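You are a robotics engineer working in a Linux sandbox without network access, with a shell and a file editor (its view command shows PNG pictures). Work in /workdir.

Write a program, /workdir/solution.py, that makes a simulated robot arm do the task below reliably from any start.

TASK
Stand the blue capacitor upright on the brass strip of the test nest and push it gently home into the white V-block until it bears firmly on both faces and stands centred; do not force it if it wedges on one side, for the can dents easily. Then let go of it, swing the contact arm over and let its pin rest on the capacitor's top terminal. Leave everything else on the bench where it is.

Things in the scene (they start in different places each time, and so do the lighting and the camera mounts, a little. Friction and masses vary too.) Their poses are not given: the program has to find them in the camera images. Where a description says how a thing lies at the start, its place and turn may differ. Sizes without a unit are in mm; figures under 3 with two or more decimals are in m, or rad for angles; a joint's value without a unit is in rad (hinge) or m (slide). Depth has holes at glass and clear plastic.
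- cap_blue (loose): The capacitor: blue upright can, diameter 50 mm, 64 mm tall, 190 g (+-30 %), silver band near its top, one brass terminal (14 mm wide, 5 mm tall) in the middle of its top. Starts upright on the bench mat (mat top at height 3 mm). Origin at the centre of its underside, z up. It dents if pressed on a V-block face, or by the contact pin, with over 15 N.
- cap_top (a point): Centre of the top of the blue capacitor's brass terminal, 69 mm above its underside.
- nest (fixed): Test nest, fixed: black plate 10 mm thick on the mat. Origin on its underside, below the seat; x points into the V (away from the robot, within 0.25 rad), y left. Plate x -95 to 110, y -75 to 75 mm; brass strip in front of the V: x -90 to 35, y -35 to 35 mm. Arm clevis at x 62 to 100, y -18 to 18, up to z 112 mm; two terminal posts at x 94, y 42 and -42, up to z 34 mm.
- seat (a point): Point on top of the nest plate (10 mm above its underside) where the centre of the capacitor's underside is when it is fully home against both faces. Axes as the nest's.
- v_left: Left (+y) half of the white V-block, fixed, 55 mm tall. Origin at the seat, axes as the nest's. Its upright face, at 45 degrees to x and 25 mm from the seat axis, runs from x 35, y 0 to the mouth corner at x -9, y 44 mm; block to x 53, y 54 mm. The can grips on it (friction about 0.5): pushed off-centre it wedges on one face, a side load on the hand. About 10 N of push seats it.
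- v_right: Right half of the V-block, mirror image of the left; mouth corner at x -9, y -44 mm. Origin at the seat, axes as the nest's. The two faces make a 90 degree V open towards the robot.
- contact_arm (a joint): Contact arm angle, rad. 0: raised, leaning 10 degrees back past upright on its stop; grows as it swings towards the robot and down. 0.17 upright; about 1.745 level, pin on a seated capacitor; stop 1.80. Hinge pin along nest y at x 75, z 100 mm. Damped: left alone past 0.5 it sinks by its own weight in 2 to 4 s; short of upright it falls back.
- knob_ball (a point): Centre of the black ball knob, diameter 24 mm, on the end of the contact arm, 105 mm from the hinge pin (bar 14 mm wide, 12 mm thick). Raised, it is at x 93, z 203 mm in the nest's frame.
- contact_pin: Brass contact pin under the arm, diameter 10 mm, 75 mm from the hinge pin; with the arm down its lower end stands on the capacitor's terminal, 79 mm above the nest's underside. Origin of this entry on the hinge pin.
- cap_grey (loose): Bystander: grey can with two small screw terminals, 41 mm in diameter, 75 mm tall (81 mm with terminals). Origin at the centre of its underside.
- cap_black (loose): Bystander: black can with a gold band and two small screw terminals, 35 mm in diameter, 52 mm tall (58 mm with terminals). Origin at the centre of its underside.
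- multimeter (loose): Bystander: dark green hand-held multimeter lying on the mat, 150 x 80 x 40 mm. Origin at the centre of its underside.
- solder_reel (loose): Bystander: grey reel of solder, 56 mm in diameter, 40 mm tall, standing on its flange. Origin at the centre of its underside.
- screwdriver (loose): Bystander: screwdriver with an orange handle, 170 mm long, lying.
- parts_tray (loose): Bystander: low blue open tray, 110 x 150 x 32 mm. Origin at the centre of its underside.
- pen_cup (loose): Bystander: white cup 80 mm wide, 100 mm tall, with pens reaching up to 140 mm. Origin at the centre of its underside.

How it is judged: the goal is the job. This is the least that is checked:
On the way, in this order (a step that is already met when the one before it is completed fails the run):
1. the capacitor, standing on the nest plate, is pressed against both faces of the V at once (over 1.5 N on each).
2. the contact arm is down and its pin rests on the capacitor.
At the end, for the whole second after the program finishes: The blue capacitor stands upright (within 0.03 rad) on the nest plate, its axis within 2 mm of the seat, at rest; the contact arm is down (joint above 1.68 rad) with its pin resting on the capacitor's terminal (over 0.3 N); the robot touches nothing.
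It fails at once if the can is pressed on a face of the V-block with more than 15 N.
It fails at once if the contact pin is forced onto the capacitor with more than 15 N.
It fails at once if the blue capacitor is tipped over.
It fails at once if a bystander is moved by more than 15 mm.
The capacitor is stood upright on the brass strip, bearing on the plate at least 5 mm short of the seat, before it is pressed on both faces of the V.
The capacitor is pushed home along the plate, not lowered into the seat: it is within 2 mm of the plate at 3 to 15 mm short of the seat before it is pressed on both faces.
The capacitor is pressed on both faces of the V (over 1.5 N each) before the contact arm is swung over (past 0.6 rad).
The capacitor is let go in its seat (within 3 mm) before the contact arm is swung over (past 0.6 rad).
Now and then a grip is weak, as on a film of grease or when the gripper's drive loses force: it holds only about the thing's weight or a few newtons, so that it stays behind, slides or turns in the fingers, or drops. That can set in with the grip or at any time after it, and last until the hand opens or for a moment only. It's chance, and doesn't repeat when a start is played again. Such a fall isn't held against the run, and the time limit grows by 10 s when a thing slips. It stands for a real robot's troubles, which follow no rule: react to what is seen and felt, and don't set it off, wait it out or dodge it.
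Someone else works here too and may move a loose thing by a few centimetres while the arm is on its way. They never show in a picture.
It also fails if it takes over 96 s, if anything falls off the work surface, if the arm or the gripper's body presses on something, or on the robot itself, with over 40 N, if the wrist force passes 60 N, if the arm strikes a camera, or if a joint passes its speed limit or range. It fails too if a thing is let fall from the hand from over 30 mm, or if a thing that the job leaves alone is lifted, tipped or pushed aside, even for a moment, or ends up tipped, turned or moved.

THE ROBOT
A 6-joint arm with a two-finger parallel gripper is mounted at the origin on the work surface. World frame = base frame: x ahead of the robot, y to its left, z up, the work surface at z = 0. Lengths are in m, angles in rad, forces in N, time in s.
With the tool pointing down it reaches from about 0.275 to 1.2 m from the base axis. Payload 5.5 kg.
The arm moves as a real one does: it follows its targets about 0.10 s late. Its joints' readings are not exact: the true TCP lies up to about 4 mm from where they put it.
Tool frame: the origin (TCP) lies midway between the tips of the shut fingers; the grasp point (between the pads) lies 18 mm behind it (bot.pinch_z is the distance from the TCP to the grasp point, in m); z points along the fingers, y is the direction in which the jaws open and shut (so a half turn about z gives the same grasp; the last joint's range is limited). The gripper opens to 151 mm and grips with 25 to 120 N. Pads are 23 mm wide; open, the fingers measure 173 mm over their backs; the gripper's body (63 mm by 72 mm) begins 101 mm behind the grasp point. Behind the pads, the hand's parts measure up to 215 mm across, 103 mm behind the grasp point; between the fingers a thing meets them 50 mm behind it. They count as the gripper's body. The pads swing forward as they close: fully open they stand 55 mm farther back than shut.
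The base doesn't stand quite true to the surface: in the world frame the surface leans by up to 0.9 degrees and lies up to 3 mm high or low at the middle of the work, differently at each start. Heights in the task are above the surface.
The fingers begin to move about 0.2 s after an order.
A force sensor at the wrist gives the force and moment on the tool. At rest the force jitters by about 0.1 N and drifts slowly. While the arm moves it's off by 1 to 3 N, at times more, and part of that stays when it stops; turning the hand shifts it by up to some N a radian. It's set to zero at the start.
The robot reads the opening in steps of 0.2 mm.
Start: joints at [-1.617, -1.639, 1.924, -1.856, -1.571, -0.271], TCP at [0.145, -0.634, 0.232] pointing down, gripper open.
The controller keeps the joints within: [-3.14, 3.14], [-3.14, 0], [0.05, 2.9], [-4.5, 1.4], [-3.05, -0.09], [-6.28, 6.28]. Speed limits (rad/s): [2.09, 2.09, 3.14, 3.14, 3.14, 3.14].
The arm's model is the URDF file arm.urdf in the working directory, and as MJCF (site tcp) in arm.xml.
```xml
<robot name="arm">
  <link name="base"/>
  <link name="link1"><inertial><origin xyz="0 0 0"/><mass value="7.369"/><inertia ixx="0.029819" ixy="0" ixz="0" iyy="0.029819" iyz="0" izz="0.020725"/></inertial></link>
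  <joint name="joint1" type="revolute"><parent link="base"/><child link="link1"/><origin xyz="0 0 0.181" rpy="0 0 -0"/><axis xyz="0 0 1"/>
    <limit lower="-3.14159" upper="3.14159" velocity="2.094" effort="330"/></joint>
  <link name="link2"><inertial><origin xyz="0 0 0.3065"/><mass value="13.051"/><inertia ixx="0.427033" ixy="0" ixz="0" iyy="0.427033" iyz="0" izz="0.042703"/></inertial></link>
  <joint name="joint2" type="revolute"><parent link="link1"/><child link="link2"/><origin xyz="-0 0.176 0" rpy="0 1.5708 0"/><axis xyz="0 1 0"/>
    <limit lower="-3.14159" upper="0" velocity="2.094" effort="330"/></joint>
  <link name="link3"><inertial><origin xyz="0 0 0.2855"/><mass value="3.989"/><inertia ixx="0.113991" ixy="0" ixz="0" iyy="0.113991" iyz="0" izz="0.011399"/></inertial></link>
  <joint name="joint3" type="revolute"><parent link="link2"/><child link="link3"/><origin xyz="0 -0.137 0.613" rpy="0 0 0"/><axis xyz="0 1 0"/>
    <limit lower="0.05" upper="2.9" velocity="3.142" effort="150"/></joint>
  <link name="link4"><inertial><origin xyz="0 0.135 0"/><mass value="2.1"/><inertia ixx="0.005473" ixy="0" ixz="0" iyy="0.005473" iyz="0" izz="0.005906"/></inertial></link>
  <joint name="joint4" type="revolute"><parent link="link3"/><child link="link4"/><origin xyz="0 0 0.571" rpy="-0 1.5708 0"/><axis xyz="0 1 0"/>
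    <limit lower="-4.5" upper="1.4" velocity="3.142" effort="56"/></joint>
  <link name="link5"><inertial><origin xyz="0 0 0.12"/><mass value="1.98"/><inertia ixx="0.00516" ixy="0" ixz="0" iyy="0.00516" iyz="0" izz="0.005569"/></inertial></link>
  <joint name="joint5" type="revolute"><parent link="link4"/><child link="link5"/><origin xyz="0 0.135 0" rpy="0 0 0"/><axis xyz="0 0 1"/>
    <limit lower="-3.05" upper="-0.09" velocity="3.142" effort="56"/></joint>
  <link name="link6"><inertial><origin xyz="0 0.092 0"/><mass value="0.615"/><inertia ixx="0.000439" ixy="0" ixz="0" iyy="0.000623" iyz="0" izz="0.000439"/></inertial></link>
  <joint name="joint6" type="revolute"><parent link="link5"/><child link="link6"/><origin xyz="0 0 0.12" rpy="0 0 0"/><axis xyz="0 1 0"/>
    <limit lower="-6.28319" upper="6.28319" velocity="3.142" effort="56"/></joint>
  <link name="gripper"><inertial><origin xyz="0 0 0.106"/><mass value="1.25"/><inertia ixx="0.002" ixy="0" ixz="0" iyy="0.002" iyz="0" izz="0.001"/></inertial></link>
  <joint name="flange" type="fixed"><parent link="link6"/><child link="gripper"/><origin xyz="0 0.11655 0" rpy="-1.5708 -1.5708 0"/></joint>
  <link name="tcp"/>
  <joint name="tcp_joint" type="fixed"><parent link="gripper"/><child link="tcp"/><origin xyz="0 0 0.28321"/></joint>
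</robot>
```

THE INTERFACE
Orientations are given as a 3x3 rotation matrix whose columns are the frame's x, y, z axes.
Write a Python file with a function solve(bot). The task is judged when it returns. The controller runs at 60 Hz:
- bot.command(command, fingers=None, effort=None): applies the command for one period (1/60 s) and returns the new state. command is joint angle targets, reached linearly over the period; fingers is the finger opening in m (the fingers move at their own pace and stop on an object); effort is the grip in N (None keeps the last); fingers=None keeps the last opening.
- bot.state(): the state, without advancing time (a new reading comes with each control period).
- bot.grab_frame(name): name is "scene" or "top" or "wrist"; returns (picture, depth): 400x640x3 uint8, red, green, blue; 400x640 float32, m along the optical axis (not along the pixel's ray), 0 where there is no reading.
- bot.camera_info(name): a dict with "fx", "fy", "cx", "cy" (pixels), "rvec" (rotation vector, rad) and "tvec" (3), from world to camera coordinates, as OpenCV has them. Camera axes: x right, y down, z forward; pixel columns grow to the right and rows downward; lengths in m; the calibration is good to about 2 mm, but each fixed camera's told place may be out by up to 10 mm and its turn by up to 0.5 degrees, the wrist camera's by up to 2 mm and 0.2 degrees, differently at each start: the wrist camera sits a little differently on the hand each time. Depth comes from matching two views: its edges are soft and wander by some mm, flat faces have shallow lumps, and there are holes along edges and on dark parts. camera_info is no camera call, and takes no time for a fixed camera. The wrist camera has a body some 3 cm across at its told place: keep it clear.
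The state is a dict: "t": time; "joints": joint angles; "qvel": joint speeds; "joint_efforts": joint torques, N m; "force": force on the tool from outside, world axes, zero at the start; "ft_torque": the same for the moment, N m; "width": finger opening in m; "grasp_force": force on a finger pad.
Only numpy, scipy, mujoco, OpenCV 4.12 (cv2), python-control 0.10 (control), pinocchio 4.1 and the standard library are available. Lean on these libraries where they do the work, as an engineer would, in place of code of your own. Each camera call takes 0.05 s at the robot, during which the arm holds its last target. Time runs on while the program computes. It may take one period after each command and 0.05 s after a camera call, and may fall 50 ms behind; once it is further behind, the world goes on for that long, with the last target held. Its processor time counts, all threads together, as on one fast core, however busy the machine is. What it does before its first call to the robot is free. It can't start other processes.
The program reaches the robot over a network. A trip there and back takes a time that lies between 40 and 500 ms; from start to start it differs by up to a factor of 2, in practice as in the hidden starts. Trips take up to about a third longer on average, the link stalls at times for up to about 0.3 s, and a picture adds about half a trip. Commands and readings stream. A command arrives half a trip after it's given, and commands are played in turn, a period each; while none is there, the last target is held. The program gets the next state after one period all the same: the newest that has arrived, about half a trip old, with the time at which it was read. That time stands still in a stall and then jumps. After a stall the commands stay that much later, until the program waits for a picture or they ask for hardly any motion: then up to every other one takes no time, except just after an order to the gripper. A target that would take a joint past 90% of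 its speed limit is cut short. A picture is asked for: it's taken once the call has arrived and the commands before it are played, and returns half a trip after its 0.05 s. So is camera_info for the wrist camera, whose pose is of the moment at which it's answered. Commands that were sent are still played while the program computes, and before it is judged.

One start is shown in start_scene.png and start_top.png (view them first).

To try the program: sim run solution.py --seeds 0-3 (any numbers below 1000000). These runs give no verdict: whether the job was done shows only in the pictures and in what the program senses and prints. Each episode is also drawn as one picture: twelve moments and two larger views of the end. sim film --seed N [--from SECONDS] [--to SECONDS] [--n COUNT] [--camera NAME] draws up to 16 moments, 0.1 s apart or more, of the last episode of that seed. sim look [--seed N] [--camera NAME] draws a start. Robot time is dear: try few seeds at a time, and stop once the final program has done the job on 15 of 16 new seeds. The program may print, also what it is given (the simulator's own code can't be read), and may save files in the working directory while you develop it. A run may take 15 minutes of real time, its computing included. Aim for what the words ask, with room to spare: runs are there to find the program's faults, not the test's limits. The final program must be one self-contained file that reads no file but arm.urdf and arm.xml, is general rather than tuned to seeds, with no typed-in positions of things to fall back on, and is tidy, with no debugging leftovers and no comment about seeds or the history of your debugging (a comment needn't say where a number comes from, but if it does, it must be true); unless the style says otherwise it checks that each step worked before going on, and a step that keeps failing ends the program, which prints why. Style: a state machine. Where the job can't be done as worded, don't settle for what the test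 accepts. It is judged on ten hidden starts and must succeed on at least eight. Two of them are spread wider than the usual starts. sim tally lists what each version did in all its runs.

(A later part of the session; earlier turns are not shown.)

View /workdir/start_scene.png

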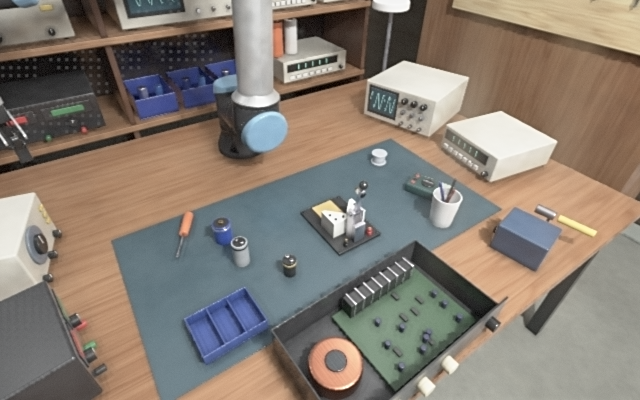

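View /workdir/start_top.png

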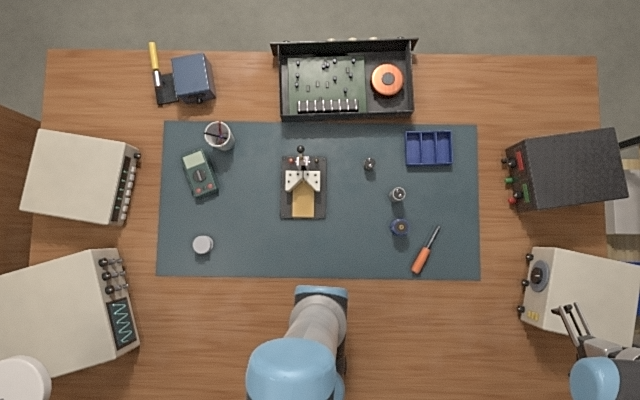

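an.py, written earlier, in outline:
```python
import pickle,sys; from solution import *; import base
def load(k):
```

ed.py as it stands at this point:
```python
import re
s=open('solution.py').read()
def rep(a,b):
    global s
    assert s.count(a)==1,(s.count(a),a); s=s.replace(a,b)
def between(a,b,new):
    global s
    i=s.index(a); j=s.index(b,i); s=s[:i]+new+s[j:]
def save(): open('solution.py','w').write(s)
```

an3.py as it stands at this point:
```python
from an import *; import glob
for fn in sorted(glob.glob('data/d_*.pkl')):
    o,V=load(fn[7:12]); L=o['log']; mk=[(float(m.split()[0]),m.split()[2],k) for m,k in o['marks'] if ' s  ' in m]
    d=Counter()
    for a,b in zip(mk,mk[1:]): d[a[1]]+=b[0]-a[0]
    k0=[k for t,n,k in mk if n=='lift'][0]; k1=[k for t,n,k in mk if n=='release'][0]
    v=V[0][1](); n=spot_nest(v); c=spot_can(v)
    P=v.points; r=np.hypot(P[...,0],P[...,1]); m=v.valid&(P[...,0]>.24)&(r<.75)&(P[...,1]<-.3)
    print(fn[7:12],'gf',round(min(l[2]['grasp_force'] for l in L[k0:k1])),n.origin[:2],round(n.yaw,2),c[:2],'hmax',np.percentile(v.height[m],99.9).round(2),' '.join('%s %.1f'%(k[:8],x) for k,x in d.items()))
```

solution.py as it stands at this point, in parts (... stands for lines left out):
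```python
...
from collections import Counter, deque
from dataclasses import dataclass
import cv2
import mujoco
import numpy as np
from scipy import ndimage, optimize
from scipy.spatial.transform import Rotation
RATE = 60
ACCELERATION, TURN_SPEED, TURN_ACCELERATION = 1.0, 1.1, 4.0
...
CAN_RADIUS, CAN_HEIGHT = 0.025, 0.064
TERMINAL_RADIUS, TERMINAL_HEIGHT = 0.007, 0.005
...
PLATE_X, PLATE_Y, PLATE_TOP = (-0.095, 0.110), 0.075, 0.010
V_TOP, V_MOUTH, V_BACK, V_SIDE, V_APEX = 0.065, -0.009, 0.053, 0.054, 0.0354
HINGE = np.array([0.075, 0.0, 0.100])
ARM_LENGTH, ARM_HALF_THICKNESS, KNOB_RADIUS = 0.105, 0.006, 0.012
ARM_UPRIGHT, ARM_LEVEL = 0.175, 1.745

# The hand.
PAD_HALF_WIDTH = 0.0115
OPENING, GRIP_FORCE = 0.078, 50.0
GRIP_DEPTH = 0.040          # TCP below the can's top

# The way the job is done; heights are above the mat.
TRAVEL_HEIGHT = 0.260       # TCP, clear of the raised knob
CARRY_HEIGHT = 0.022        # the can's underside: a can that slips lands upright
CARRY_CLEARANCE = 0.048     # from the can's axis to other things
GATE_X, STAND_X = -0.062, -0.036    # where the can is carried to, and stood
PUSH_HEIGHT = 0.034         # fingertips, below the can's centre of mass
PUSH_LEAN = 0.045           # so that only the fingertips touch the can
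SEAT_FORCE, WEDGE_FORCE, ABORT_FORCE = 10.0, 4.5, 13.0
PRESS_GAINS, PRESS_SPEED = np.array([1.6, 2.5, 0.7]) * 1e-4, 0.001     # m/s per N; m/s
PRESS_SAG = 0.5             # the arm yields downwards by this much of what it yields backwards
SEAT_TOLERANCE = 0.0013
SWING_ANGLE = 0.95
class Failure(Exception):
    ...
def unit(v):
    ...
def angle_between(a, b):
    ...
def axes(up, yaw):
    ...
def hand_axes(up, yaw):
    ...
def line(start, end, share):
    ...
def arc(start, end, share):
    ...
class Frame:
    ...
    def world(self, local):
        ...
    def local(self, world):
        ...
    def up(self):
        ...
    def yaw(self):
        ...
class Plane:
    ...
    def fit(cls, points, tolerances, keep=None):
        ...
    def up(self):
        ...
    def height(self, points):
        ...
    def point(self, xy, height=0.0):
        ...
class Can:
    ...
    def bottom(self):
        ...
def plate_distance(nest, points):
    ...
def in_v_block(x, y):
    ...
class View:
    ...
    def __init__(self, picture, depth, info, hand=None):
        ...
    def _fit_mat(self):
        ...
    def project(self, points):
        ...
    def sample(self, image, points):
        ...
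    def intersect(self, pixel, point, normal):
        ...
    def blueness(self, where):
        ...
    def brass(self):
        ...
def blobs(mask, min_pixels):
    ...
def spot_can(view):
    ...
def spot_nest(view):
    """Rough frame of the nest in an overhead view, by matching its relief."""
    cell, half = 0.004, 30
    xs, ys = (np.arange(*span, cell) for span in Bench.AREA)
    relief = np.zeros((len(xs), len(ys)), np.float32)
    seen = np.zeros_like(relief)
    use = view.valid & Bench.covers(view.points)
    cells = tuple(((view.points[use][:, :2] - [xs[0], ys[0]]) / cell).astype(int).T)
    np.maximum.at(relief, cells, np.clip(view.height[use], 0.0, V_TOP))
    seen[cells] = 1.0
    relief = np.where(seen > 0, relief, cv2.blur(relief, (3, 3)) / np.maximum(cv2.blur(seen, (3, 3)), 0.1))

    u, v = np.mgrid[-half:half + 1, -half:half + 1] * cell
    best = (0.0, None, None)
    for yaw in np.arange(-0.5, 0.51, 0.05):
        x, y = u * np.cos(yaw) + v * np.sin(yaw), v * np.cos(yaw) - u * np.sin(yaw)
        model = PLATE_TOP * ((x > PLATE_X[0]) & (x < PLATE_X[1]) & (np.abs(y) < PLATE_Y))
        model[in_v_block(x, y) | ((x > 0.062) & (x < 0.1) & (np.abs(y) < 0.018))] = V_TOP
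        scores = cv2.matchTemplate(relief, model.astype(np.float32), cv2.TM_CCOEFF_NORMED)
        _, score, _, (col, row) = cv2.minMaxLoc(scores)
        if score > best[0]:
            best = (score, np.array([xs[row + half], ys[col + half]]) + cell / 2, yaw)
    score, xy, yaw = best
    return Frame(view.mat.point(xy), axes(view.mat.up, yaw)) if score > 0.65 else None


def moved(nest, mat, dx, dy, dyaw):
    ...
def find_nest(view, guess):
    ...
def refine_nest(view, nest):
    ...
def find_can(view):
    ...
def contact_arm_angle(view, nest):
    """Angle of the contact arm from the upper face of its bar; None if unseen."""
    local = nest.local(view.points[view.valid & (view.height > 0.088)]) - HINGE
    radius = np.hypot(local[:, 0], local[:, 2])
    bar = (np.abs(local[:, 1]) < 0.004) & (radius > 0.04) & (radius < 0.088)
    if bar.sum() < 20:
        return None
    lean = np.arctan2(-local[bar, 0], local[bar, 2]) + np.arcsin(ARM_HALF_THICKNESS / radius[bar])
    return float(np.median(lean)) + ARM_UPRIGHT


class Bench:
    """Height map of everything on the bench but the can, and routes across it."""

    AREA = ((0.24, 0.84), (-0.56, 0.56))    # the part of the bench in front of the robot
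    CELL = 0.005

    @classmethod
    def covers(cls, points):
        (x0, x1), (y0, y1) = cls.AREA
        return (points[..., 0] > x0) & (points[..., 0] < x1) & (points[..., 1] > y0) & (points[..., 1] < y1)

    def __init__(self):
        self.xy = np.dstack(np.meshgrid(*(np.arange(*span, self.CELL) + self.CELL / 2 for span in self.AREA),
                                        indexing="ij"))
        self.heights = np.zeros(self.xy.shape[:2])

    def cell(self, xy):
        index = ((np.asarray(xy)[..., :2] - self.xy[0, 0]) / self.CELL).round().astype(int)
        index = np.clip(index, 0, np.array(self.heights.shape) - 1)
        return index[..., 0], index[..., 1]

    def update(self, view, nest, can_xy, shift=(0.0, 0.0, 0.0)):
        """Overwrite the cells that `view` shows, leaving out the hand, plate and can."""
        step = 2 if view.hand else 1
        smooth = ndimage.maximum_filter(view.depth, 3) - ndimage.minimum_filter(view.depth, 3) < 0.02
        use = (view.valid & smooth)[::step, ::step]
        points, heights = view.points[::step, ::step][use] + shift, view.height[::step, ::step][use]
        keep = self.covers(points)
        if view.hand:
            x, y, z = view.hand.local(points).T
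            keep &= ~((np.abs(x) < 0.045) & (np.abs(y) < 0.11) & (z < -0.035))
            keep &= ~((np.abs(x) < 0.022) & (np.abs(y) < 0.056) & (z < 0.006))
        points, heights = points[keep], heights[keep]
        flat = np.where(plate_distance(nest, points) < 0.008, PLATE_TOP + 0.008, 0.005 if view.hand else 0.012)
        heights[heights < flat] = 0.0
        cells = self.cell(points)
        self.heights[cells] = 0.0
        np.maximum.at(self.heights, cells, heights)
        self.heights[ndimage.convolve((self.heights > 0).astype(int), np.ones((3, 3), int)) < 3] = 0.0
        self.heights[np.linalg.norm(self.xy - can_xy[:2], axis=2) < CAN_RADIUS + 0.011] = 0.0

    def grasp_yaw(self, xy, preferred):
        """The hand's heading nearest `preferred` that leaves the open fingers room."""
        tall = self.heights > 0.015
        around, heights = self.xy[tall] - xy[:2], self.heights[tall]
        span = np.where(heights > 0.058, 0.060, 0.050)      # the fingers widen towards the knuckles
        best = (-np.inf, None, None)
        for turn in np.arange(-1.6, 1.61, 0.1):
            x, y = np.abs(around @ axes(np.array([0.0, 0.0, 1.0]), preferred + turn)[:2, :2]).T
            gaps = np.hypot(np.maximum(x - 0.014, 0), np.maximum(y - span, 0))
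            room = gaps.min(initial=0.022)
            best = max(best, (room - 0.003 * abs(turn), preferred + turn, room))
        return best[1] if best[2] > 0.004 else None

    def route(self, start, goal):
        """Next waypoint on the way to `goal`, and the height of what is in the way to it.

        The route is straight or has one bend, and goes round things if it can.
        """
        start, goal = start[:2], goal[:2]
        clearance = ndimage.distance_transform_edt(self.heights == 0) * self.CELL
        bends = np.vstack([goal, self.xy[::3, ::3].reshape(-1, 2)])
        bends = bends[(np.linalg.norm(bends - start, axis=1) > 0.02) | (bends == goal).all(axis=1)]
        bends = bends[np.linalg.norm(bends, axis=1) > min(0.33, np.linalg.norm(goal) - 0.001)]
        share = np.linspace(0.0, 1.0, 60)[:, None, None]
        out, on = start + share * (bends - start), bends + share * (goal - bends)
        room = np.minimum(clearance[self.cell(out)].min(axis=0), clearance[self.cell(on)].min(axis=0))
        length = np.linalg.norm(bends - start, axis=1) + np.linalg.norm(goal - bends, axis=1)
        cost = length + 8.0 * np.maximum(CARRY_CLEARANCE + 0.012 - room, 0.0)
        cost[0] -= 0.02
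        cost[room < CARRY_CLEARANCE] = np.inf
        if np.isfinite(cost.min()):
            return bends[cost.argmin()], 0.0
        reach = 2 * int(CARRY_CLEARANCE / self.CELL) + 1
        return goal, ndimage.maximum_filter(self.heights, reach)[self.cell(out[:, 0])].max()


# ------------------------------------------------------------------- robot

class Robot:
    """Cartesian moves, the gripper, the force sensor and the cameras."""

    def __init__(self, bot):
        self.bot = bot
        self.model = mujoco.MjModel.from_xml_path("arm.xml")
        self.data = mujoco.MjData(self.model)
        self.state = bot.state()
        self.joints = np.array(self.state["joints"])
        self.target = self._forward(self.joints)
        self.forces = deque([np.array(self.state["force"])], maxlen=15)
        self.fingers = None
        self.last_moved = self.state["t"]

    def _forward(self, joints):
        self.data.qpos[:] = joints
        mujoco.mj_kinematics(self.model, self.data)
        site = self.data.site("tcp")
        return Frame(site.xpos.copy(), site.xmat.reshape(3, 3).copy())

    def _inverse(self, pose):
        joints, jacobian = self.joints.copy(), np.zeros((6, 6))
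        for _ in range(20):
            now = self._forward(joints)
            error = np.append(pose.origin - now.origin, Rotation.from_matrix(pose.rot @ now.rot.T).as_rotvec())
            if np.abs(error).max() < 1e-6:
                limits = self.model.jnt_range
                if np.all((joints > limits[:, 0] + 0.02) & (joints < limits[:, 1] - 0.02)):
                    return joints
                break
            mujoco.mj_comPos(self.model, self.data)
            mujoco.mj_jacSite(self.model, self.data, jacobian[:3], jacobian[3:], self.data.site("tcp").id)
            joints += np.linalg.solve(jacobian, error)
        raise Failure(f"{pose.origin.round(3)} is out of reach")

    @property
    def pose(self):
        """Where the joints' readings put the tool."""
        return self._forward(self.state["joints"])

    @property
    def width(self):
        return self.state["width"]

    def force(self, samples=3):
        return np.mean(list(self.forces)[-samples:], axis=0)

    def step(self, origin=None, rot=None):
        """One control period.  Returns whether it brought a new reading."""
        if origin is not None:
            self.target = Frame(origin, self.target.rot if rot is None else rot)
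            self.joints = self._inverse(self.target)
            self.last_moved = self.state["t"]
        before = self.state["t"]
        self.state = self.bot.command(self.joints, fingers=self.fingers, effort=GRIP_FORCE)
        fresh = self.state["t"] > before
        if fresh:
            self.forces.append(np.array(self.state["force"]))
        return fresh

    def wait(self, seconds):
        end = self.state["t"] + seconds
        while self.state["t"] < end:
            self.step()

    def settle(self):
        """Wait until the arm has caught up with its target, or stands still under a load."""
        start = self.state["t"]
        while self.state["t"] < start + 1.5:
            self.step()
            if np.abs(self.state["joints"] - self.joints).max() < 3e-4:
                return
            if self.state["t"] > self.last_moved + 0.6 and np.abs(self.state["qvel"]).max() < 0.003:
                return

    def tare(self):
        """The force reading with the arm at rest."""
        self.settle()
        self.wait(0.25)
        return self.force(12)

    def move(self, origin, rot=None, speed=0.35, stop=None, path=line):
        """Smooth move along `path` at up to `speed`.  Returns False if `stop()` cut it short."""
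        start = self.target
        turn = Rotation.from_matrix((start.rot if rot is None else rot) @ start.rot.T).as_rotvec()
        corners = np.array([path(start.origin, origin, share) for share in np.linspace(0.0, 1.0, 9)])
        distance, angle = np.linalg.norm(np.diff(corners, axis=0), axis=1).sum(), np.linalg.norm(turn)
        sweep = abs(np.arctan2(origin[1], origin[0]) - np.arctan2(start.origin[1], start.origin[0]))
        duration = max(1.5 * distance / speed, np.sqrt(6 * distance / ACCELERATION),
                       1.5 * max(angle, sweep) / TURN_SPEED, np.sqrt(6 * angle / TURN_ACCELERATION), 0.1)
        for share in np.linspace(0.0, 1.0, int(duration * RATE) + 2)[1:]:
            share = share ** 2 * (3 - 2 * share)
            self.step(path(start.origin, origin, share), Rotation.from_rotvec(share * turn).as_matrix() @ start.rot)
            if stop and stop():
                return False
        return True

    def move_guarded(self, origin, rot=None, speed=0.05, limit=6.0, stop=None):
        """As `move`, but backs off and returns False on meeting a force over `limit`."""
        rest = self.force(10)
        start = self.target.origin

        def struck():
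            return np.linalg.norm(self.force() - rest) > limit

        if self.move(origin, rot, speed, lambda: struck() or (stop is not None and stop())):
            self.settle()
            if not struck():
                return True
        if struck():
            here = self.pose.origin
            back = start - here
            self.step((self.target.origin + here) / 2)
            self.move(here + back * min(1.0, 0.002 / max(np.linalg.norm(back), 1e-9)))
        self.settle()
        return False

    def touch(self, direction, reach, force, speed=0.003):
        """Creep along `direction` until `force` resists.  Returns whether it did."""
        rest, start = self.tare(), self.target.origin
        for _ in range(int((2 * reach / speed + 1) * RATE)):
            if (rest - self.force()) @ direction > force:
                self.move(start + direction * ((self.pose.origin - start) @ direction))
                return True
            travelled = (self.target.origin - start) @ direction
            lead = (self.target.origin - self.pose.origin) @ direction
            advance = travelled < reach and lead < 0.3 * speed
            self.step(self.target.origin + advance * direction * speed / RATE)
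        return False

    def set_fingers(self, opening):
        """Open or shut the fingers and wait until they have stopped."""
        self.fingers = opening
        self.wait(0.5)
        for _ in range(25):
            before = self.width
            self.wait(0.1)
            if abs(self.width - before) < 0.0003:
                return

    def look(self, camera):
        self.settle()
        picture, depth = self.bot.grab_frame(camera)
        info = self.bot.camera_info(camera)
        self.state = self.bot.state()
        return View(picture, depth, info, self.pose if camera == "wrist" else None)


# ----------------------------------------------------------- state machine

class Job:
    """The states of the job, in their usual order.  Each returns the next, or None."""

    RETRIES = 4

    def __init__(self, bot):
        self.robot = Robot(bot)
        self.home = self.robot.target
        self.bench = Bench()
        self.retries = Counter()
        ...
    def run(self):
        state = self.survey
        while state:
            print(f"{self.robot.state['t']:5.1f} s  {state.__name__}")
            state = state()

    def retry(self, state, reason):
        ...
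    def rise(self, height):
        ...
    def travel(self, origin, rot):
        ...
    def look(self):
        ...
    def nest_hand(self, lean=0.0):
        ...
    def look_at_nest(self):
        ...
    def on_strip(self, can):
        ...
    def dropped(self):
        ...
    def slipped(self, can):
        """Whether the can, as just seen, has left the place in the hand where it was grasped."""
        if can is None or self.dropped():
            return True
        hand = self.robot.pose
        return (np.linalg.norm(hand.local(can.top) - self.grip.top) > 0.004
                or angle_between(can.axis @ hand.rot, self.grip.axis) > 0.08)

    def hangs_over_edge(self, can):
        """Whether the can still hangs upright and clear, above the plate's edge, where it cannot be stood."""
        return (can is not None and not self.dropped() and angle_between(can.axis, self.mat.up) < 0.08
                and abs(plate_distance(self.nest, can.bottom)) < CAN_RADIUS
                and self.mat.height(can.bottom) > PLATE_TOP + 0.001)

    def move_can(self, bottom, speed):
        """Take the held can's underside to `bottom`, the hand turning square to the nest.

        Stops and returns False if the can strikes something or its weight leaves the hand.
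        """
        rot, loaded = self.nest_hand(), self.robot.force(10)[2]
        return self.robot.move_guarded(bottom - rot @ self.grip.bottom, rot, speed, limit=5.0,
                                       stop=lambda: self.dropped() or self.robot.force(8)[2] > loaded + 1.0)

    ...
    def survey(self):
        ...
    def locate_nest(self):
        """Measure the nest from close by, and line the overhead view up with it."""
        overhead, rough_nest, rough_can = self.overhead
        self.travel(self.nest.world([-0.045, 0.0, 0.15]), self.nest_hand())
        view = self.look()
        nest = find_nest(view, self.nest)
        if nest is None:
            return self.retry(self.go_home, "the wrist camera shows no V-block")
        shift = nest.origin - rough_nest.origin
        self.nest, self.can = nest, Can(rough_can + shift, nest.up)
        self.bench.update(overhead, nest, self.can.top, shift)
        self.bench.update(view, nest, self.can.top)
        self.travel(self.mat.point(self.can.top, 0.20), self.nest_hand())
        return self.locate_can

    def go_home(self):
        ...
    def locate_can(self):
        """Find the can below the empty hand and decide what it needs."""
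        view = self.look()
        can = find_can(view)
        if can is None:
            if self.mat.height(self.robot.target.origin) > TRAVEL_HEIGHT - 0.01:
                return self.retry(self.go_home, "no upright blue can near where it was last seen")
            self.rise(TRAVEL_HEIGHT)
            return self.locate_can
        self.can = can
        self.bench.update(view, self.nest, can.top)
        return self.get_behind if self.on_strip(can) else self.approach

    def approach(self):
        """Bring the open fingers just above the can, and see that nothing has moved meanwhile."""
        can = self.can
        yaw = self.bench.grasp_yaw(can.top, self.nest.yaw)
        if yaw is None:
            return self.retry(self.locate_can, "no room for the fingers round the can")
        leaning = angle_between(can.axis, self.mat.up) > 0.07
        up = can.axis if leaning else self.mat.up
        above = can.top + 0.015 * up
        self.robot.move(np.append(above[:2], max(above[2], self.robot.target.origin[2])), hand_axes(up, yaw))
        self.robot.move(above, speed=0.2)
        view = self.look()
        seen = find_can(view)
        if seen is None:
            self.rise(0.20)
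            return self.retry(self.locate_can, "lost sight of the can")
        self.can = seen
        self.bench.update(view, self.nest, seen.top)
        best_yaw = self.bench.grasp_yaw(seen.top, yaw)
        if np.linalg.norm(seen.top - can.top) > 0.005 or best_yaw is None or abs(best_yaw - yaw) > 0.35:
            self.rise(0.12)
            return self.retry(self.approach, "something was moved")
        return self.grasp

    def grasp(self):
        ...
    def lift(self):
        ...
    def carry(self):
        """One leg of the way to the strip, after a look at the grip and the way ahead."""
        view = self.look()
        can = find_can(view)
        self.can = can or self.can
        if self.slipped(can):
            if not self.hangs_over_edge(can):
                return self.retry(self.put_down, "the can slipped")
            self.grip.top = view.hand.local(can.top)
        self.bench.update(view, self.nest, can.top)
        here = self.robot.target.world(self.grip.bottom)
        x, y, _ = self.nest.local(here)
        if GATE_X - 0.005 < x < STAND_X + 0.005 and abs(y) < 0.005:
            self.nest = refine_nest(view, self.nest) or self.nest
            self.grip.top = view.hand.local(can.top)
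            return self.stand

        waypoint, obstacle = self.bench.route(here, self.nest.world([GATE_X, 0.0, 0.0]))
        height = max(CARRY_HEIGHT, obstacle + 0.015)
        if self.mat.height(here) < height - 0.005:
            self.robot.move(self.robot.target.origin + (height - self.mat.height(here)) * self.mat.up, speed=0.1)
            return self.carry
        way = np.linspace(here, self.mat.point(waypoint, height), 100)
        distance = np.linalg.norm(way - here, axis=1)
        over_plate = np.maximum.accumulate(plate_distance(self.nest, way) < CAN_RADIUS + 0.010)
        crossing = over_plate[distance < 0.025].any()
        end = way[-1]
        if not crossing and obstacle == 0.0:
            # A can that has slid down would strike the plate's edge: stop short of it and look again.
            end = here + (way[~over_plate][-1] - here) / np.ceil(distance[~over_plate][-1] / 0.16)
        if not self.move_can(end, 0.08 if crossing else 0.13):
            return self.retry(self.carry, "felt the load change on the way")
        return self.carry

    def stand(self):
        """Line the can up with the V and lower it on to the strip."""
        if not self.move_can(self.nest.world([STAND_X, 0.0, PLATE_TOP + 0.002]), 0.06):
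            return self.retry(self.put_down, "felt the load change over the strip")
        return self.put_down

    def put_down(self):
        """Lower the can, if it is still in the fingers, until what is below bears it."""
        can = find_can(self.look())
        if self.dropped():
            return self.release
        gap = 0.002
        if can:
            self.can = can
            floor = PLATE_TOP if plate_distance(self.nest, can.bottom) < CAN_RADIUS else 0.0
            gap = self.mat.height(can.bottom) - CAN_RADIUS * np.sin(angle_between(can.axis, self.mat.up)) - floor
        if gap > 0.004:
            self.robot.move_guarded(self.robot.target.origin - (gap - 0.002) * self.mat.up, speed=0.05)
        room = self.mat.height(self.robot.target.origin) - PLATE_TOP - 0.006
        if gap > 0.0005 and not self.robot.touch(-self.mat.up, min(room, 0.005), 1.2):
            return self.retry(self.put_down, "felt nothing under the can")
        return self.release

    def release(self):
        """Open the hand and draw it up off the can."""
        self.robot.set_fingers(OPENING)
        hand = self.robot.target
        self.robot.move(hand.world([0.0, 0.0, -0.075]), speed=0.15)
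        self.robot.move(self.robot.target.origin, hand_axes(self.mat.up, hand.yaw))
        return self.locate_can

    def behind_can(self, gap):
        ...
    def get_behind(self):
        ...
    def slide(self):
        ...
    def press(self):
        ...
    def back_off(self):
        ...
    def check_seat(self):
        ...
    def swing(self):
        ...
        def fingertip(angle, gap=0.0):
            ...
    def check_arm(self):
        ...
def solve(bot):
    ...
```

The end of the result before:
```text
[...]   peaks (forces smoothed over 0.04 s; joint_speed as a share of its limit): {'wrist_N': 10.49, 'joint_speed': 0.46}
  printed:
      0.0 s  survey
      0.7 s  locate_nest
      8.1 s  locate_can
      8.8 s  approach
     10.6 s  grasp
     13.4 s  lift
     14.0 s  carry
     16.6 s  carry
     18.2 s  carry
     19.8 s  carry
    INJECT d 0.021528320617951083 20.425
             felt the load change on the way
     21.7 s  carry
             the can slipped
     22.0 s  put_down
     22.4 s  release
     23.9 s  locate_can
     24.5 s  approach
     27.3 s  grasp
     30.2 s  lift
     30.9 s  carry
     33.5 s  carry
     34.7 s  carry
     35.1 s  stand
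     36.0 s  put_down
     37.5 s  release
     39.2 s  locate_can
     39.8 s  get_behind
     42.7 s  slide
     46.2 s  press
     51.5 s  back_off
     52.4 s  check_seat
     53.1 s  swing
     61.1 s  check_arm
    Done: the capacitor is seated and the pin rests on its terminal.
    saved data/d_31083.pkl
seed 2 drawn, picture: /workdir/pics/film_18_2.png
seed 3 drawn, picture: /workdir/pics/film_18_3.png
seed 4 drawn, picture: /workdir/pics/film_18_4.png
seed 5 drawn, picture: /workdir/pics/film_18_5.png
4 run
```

```bash
cd /workdir; python - <<'E'
from an import *
o,V=load('30685'); g=[(round(l[2]['t'],2),round(l[2]['grasp_force']),round(l[2]['width']*1e3,1),round(l[2]['force'][2],1)) for l in o['log'] if 13<l[2]['t']<28 and 0<l[2]['grasp_force']<48]; print(g[::max(1,len(g)//25)]); print([m for m,k in o['marks']][4:14])
E
python an.py 31083 log 20.2 21.8 5; python an.py 31083 pics | cut -c1-150 | sed -n 9,20p
```

View /workdir/m.png

```text
[(13.54, 1, 50.5, np.float64(2.5)), (13.56, 47, 48.6, np.float64(28.8)), (14.55, 40, 48.8, np.float64(-1.7)), (14.55, 40, 48.8, np.float64(-1.7)), (14.57, 22, 49.3, np.float64(-1.8)), (14.58, 15, 49.5, np.float64(-1.7)), (14.6, 13, 49.5, np.float64(-1.6)), (14.62, 11, 49.6, np.float64(-1.2)), (14.64, 11, 49.6, np.float64(-0.9)), (26.68, 11, 49.6, np.float64(-1.2))]
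[' 10.9 s  grasp', ' 14.2 s  lift', ' 14.7 s  carry', ' 17.2 s  carry', ' 19.4 s  carry', ' 21.4 s  carry', ' 23.2 s  carry', ' 23.7 s  stand', ' 24.6 s  put_down', ' 26.3 s  release']
20.25 [ -70.89 -106.75   46.25] [ -70.99 -109.79   46.05] [ 0.3  -0.57 -1.9 ] [-0.05 -0.03  0.  ] 48.5 51.9
20.32 [ -71.03 -103.2    46.26] [ -71.02 -109.31   46.02] [ 0.56 -0.76 -2.19] [-0.11 -0.01  0.01] 48.5 51.9
20.41 [-71.2  -98.61  46.29] [ -71.06 -107.63   46.06] [ 0.12 -0.82 -2.55] [-0.13 -0.01  0.02] 48.5 51.9
['INJECT d 0.021528320617951083 20.425']
20.50 [-71.41 -93.19  46.31] [ -71.17 -104.49   46.09] [ 0.44 -0.73 -2.24] [-0.13 -0.03  0.  ] 48.5 51.9
20.57 [-71.65 -87.17  46.34] [ -71.29 -101.36   46.1 ] [ 0.37 -0.66 -1.64] [-0.1  -0.03  0.01] 48.5 51.9
20.66 [-71.9  -80.75  46.37] [-71.49 -95.95  46.14] [-0.2  -1.09 -2.  ] [-0.08 -0.01  0.01] 48.5 51.9
20.75 [-72.15 -74.16  46.4 ] [-71.74 -89.65  46.16] [ 0.15 -1.01 -2.49] [-0.06  0.02 -0.  ] 49.0 31.1
20.82 [-72.41 -67.61  46.43] [-71.82 -84.1   46.29] [-0.35 -3.45 -0.7 ] [0.24 0.04 0.01] 50.5 2.0
20.91 [-72.12 -75.27  46.38] [-71.77 -77.63  46.57] [ 0.1  -1.65  3.36] [-0.31  0.05  0.02] 48.0 52.2
20.99 [-71.96 -79.69  46.35] [-72.02 -71.2   46.61] [0.22 4.7  1.47] [0.95 0.03 0.  ] 48.0 52.2
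21.07 [-71.81 -83.67  46.32] [-72.   -73.08  46.6 ] [0.32 0.18 3.46] [ 0.35  0.05 -0.02] 48.0 52.3
21.17 [-71.79 -84.15  46.32] [-71.75 -77.69  46.6 ] [0.64 0.32 4.17] [0.37 0.06 0.  ] 48.0 52.4
21.24 [-71.79 -84.15  46.32] [-71.56 -81.54  46.6 ] [0.88 0.03 4.56] [ 0.25  0.07 -0.01] 48.0 52.5
21.33 [-71.79 -84.15  46.32] [-71.42 -83.72  46.61] [0.43 0.51 4.42] [ 0.34  0.05 -0.01] 48.0 52.5
21.42 [-71.79 -84.15  46.32] [-71.43 -84.05  46.62] [0.08 0.62 3.96] [ 0.41  0.05 -0.02] 48.0 52.5
21.50 [-71.79 -84.15  46.32] [-71.41 -84.1   46.63] [0.26 0.84 4.11] [ 0.44  0.02 -0.01] 48.0 52.5
21.58 [-71.79 -84.15  46.32] [-71.43 -84.09  46.61] [0.31 0.73 4.  ] [ 0.41  0.01 -0.03] 48.0 52.5
21.67 [-71.79 -84.15  46.32] [-71.41 -84.1   46.63] [0.34 0.94 4.23] [ 0.4   0.   -0.02] 48.0 52.5
['         felt the load change on the way', ' 21.7 s  carry']
20.0 can (array([ -71.75, -109.83,   85.66]), 'hand', array([ -0.77,   0.01, -39.62]), array([   0.11,   -0.03, -100.  ]), np.float64(85.4)) nest None
21.9 can (array([-72.22, -84.19,  74.69]), 'hand', array([ -0.78,   0.1 , -28.06]), array([   0.11,   -0.17, -100.  ]), np.float64(74.5)) nest (array(
22.2 can (array([-72.2 , -84.19,  74.69]), 'hand', array([ -0.74,   0.09, -28.08]), array([  -0.06,   -0.1 , -100.  ]), np.float64(74.5)) nest (array(
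24.4 can (array([ -71.78, -106.06,   68.67]), 'hand', array([ 0.01, 21.83, 52.67]), array([  0.51,  27.09, -96.26]), np.float64(68.5)) nest (array([ 0
27.2 can (array([ -72.7 , -104.76,   68.96]), 'hand', array([ 0.9 , -1.35, 15.06]), array([   0.56,   -0.51, -100.  ]), np.float64(68.4)) nest None
29.2 can (array([ -73.17, -104.63,   69.04]), 'hand', array([ -0.03,  -0.49, -40.04]), array([   0.75,   -0.63, -100.  ]), np.float64(68.4)) nest None
30.1 can (array([ -72.15, -104.77,   68.89]), 'hand', array([  0.08,   0.18, -39.62]), array([   0.76,   -0.13, -100.  ]), np.float64(68.3)) nest None
31.4 can (array([-72.53, -87.51,  86.3 ]), 'hand', array([  0.02,   0.13, -39.62]), array([   0.62,   -0.01, -100.  ]), np.float64(86.1)) nest (array(
33.7 can (array([-75.79, -26.25,  85.94]), 'hand', array([  0.16,   0.03, -39.61]), array([   0.68,   -0.11, -100.  ]), np.float64(85.8)) nest (array(
35.0 can (array([-61.92,   0.45,  85.97]), 'hand', array([  0.21,   0.04, -39.59]), array([   0.69,   -0.15, -100.  ]), np.float64(85.9)) nest (array(
36.2 can (array([-36.95,  -0.53,  75.91]), 'hand', array([  0.24,   0.1 , -39.57]), array([   0.49,    0.05, -100.  ]), np.float64(75.9)) nest (array(
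39.7 can (array([-36.39,  -0.3 ,  74.46]), 'hand', array([ 0.62, -0.09, 35.47]), array([   0.16,   -0.05, -100.  ]), np.float64(74.5)) nest (array([-0
```

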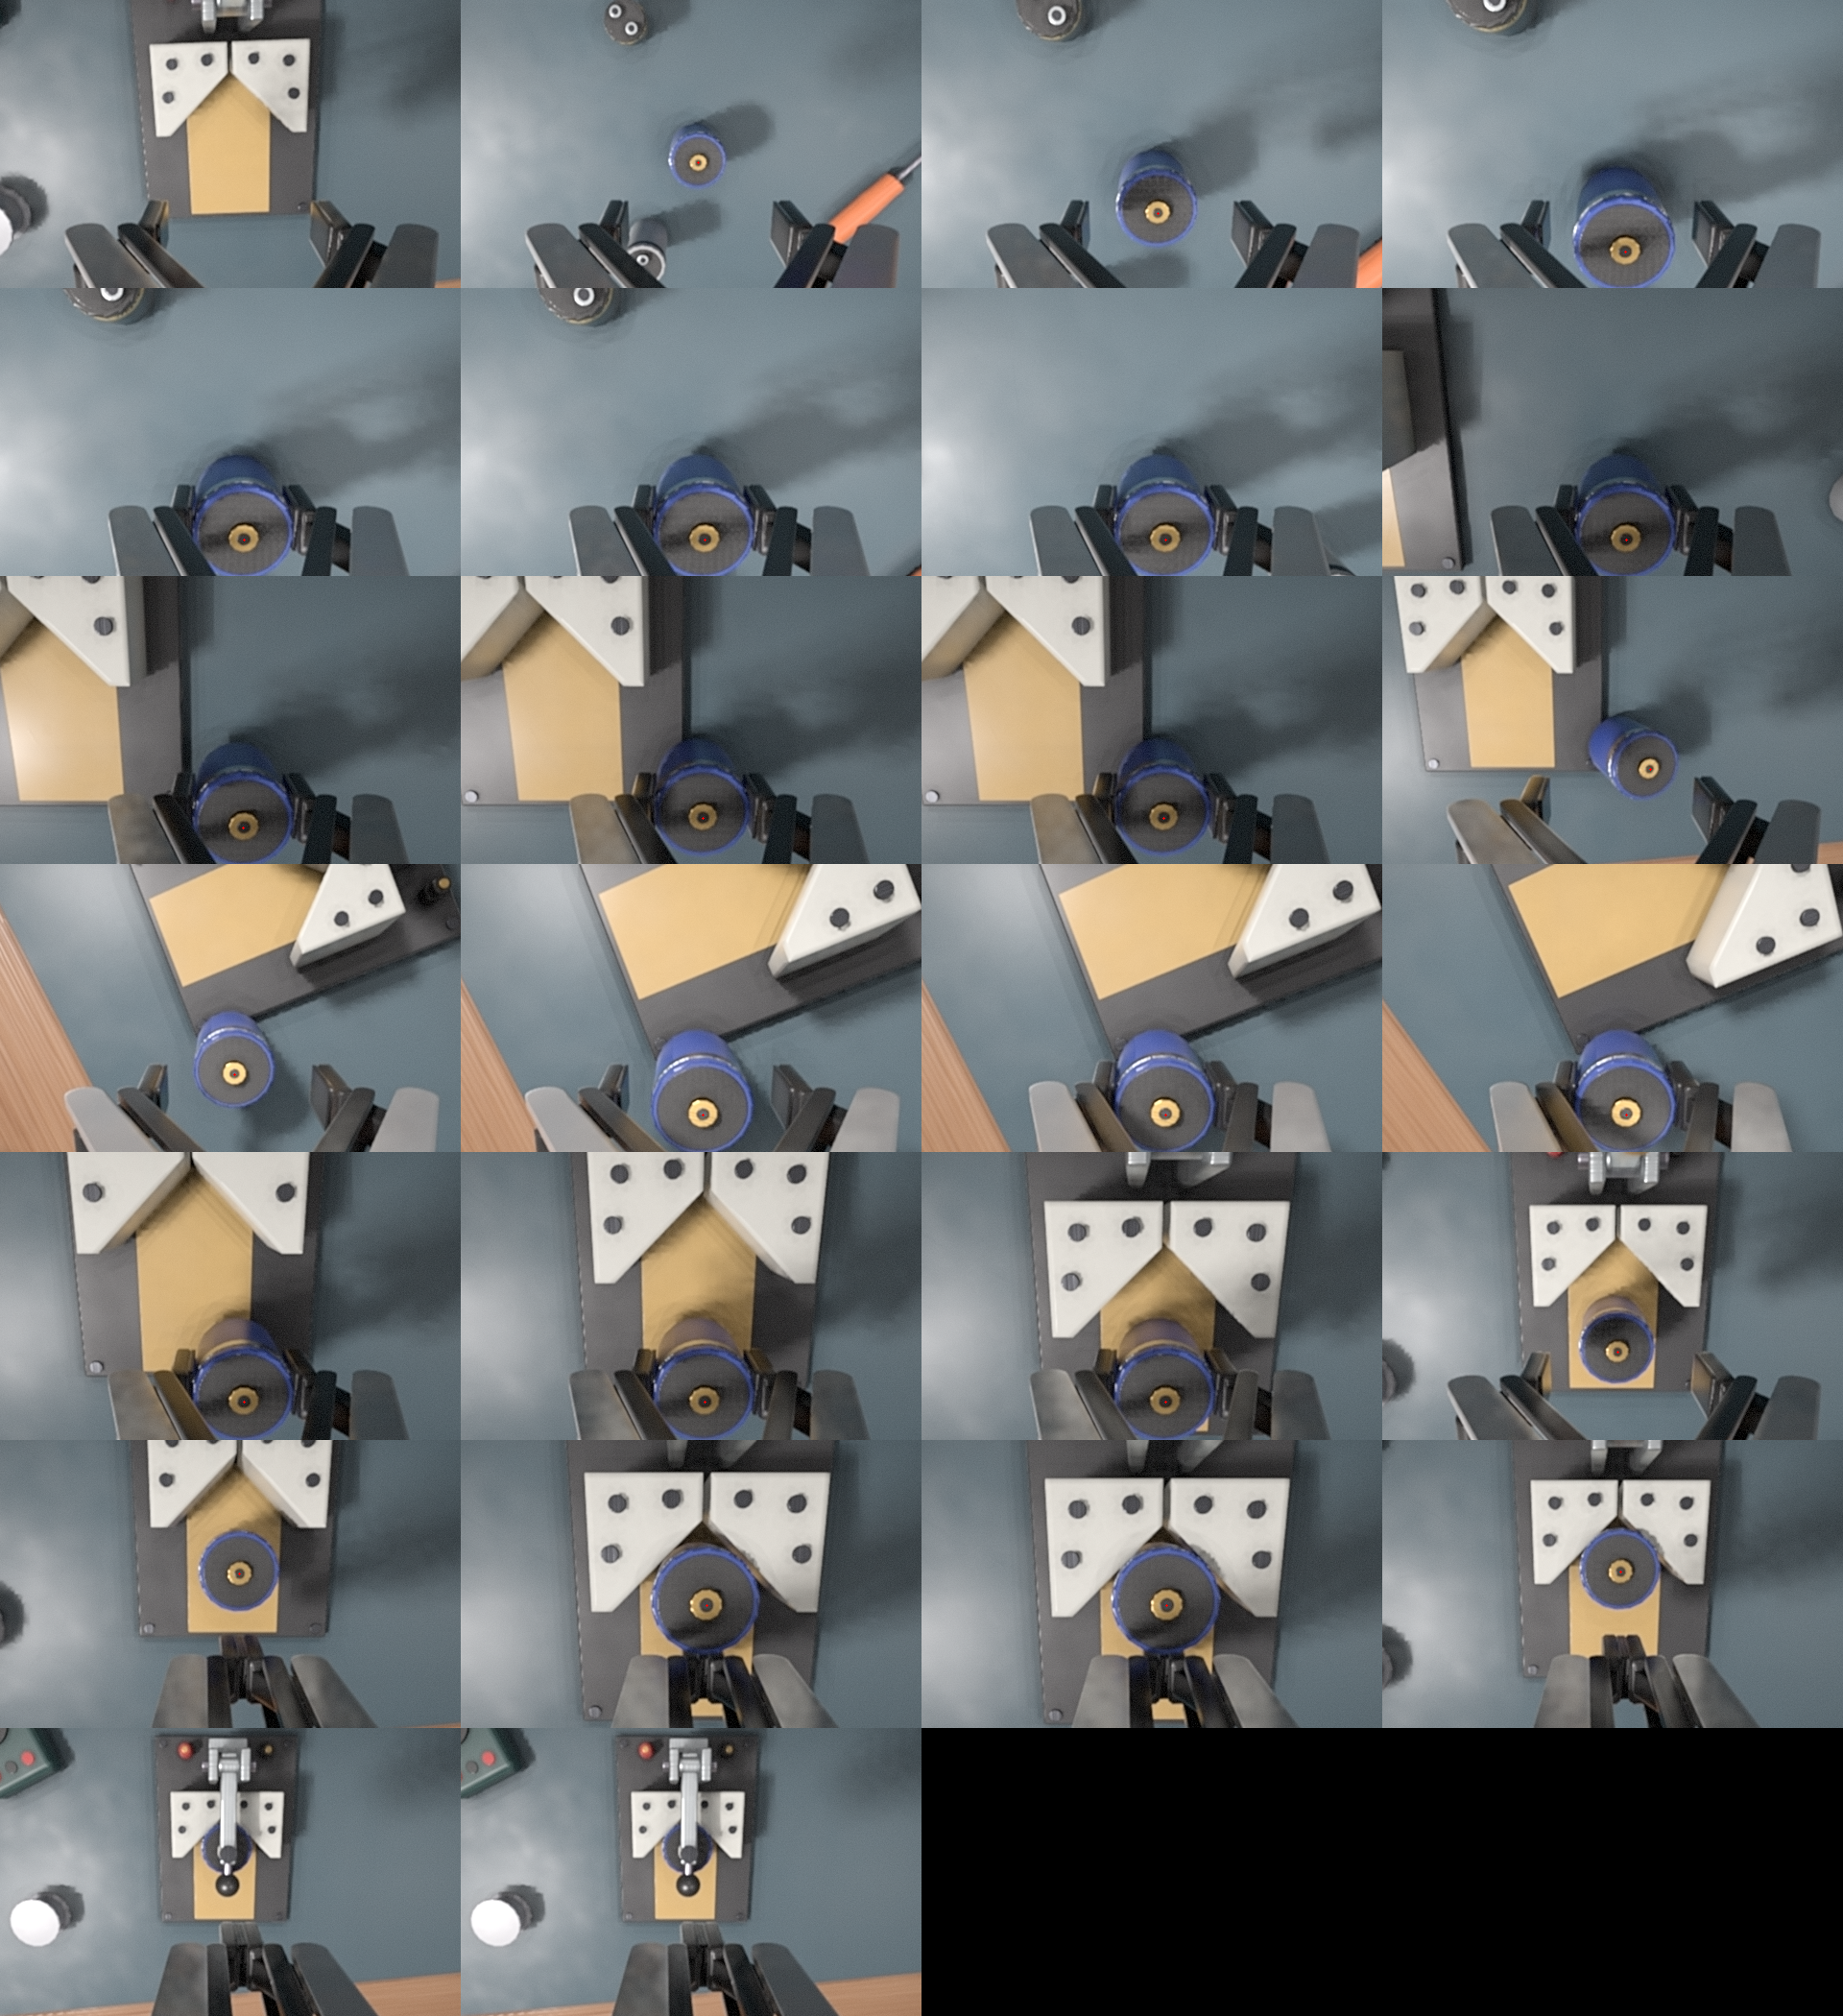

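```bash
cd /workdir; python - <<'E'
from ed import *
between('    def touch(self','    def set_fingers','''    def touch(self, direction, reach, force, speed=0.003):
        """Creep along `direction` until `force` resists, but no farther than `reach`."""
        rest, start = self.tare(), self.target.origin
        for _ in range(int((2 * reach / speed + 1) * RATE)):
            arrived = (self.pose.origin - start) @ direction
            if (rest - self.force()) @ direction > force or arrived > reach:
                self.move(start + arrived * direction)
                return
            lead = (self.target.origin - start) @ direction - arrived
            self.step(self.target.origin + (lead < 0.3 * speed) * direction * speed / RATE)

''')
between('    def put_down(self)','    def release','''    def put_down(self):
        """Lower the can, if it is still in the fingers, until what is below bears it."""
        view = self.look()
        if self.dropped():
            return self.release
        can = find_can(view) or Can(view.hand.world(self.grip.top), view.hand.rot @ self.grip.axis)
        floor = PLATE_TOP if plate_distance(self.nest, can.bottom) < CAN_RADIUS else 0.0
        gap = self.mat.height(can.bottom) - CAN_RADIUS * np.sin(angle_between(can.axis, self.mat.up)) - floor
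        if gap > 0.004:
            if not self.robot.move_guarded(self.robot.target.origin - (gap - 0.0025) * self.mat.up, speed=0.04):
                return self.release
            gap = 0.0025
        if gap > 0.001:
            self.robot.touch(-self.mat.up, gap + 0.002, 1.2)
        return self.release

''')
rep("[STAND_X, 0.0, PLATE_TOP + 0.002]","[STAND_X, 0.0, PLATE_TOP + 0.0025]")
between('    def hangs_over_edge','    def move_can','''    def held_over_edge(self, can):
        """Whether the can is still well held, upright, above the plate's edge, where it cannot be stood."""
        return (can is not None and not self.dropped() and self.robot.pose.local(can.top)[2] < -0.022
                and angle_between(can.axis, self.mat.up) < 0.08
                and abs(plate_distance(self.nest, can.bottom)) < CAN_RADIUS
                and self.mat.height(can.bottom) > PLATE_TOP - 0.001)

''')
rep("self.hangs_over_edge(can)","self.held_over_edge(can)")
between('    def grasp_yaw','    def route','''    def finger_room(self, xy, yaw):
        """Gap between the open fingers, lowered round `xy`, and the nearest thing; capped when ample."""
        tall = self.heights > 0.015
        x, y = np.abs((self.xy[tall] - xy[:2]) @ axes(np.array([0.0, 0.0, 1.0]), yaw)[:2, :2]).T
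        heights, half_x, half_y = OPEN_HAND_OUTLINE
        x, y = x - np.interp(self.heights[tall], heights, half_x), y - np.interp(self.heights[tall], heights, half_y)
        return np.hypot(np.maximum(x, 0), np.maximum(y, 0)).min(initial=0.022)

    def grasp_yaw(self, xy, preferred):
        """The hand's heading near `preferred` that leaves the fingers the most room."""
        return max(preferred + np.arange(-1.6, 1.61, 0.1),
                   key=lambda yaw: self.finger_room(xy, yaw) - 0.003 * abs(yaw - preferred))

''')
rep("GRIP_DEPTH = 0.040          # TCP below the can's top\n","""GRIP_DEPTH = 0.040          # TCP below the can's top
OPEN_HAND_OUTLINE = ((0.055, 0.065, 0.080, 0.090),      # height above the mat, round the standing can
                     (0.014, 0.014, 0.014, 0.022),      # half the hand's thickness there
                     (0.050, 0.060, 0.060, 0.074))      # and half its span
FINGER_ROOM = 0.004
""")
rep("        if yaw is None:\n","        if self.bench.finger_room(can.top, yaw) < FINGER_ROOM:\n")
rep('''        best_yaw = self.bench.grasp_yaw(seen.top, yaw)
        if np.linalg.norm(seen.top - can.top) > 0.005 or best_yaw is None or abs(best_yaw - yaw) > 0.35:''','''        if np.linalg.norm(seen.top - can.top) > 0.005 or self.bench.finger_room(seen.top, yaw) < FINGER_ROOM:''')
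rep('''        clearance = ndimage.distance_transform_edt(self.heights == 0) * self.CELL
''','''        # Tall things need a wider berth: the hand is broader at its knuckles.
        blocked = (self.heights > 0) | ndimage.binary_dilation(self.heights > 0.095, iterations=4)
        clearance = ndimage.distance_transform_edt(~blocked) * self.CELL
''')
rep('''    def update(self, view, nest, can_xy,''','''    def update(self, view, nest, can,''')
rep('''        self.heights[np.linalg.norm(self.xy - can_xy[:2], axis=2) < CAN_RADIUS + 0.011] = 0.0
''','''        for end in (can.top, can.bottom):
            self.heights[np.linalg.norm(self.xy - end[:2], axis=2) < CAN_RADIUS + 0.011] = 0.0
''')
import ed
ed.s=ed.s.replace("nest, self.can.top, shift)","nest, self.can, shift)").replace("update(view, nest, self.can.top)","update(view, nest, self.can)").replace("self.nest, can.top)","self.nest, can)").replace("self.nest, seen.top)","self.nest, seen)")
rep('''
    u, v = np.mgrid''','''    relief = np.pad(relief, half)

    u, v = np.mgrid''')
rep("np.array([xs[row + half], ys[col + half]])","np.array([xs[row], ys[col]])")
rep('''        state = self.survey
        while state:
''','''        state, visits = self.survey, Counter()
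        while state:
            visits[state] += 1
            if visits[state] > self.VISITS:
                raise Failure(f"step '{state.__name__}' makes no progress")
''')
rep("    RETRIES = 4\n","    RETRIES, VISITS = 4, 20\n")
save()
E
grep -n "bench.update" solution.py
cat > an4.py <<'E'
from an import *; import glob, solution
def tint(im,g,gam=1): return (255*np.clip((im/255.)**gam*g,0,1)).astype(np.uint8)
conds={'nom':((1,1,1),1),'dark':((.55,.55,.55),1),'bright':((1.4,1.4,1.4),1),'warm':((1.12,1,.85),1),'cool':((.88,1,1.15),1),'wash':((1.1,1.1,1.1),.6)}
res={c:Counter() for c in conds}; mt=cv2.matchTemplate
for fn in sorted(glob.glob('data/d_*.pkl')):
    o,V=load(fn[7:12]); n=nest_of(V); sc=[]
    cv2.matchTemplate=lambda *a: (sc.append(mt(*a)),sc[-1])[1]
    v=V[0][1](); spot_nest(v); cv2.matchTemplate=mt; S=np.max(sc,0); r,c=np.unravel_index(S.argmax(),S.shape); b=S.max(); S[max(r-20,0):r+20,c-20:c+20]=0; print(fn,'score %.2f next %.2f'%(b,S.max()))
    for k,(t,mv,im) in enumerate(V[:-2]):
        v=mv(); ref=find_can(v) if k else spot_can(v); rn=refine_nest(v,n) if k else None
        for cn,(g,gam) in conds.items():
            v.rgb=tint(im,g,gam).astype(np.float32); R=res[cn]
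            if k==0:
                c=spot_can(v); R['topfail']+= c is None or np.linalg.norm(c-ref)>.01; continue
            if k>1:
                c=find_can(v); R['n']+=1; R['canmiss']+=c is None
                if c and ref: R['canerr']=max(R['canerr'],round(1e3*np.linalg.norm(c.top-ref.top),2))
            if rn and abs(n.local(v.hand.origin)[1])<.01:
                r=refine_nest(v,n); R['nestmiss']+=r is None
                if r: R['nesterr']=max(R['nesterr'],round(1e3*np.linalg.norm(r.origin-rn.origin),2))
for c,R in res.items(): print(c,{k:float(v) for k,v in R.items()})
E
python an4.py
```

```text
702:        self.bench.update(overhead, nest, self.can, shift)
703:        self.bench.update(view, nest, self.can)
724:        self.bench.update(view, self.nest, can)
744:        self.bench.update(view, self.nest, seen)
783:        self.bench.update(view, self.nest, can)
data/d_03106.pkl score 0.86 next 0.54
data/d_15089.pkl score 0.89 next 0.61
data/d_15714.pkl score 0.88 next 0.62
data/d_17909.pkl score 0.88 next 0.59
data/d_18866.pkl score 0.89 next 0.62
data/d_30685.pkl score 0.87 next 0.57
data/d_31083.pkl score 0.90 next 0.61
data/d_44730.pkl score 0.91 next 0.62
data/d_61065.pkl score 0.91 next 0.64
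data/d_92782.pkl score 0.89 next 0.62
data/d_92817.pkl score 0.91 next 0.63
nom {'topfail': 0.0, 'nestmiss': 0.0, 'nesterr': 0.0, 'n': 188.0, 'canmiss': 0.0, 'canerr': 0.0}
dark {'topfail': 0.0, 'nestmiss': 0.0, 'nesterr': 0.09, 'n': 188.0, 'canmiss': 0.0, 'canerr': 1.78}
bright {'topfail': 0.0, 'nestmiss': 0.0, 'nesterr': 0.21, 'n': 188.0, 'canmiss': 38.0, 'canerr': 1.56}
warm {'topfail': 10.0, 'nestmiss': 0.0, 'nesterr': 0.07, 'n': 188.0, 'canmiss': 129.0, 'canerr': 1.14}
cool {'topfail': 0.0, 'nestmiss': 0.0, 'nesterr': 0.05, 'n': 188.0, 'canmiss': 87.0, 'canerr': 3.3}
wash {'topfail': 0.0, 'nestmiss': 0.0, 'nesterr': 0.11, 'n': 188.0, 'canmiss': 49.0, 'canerr': 3.74}
```

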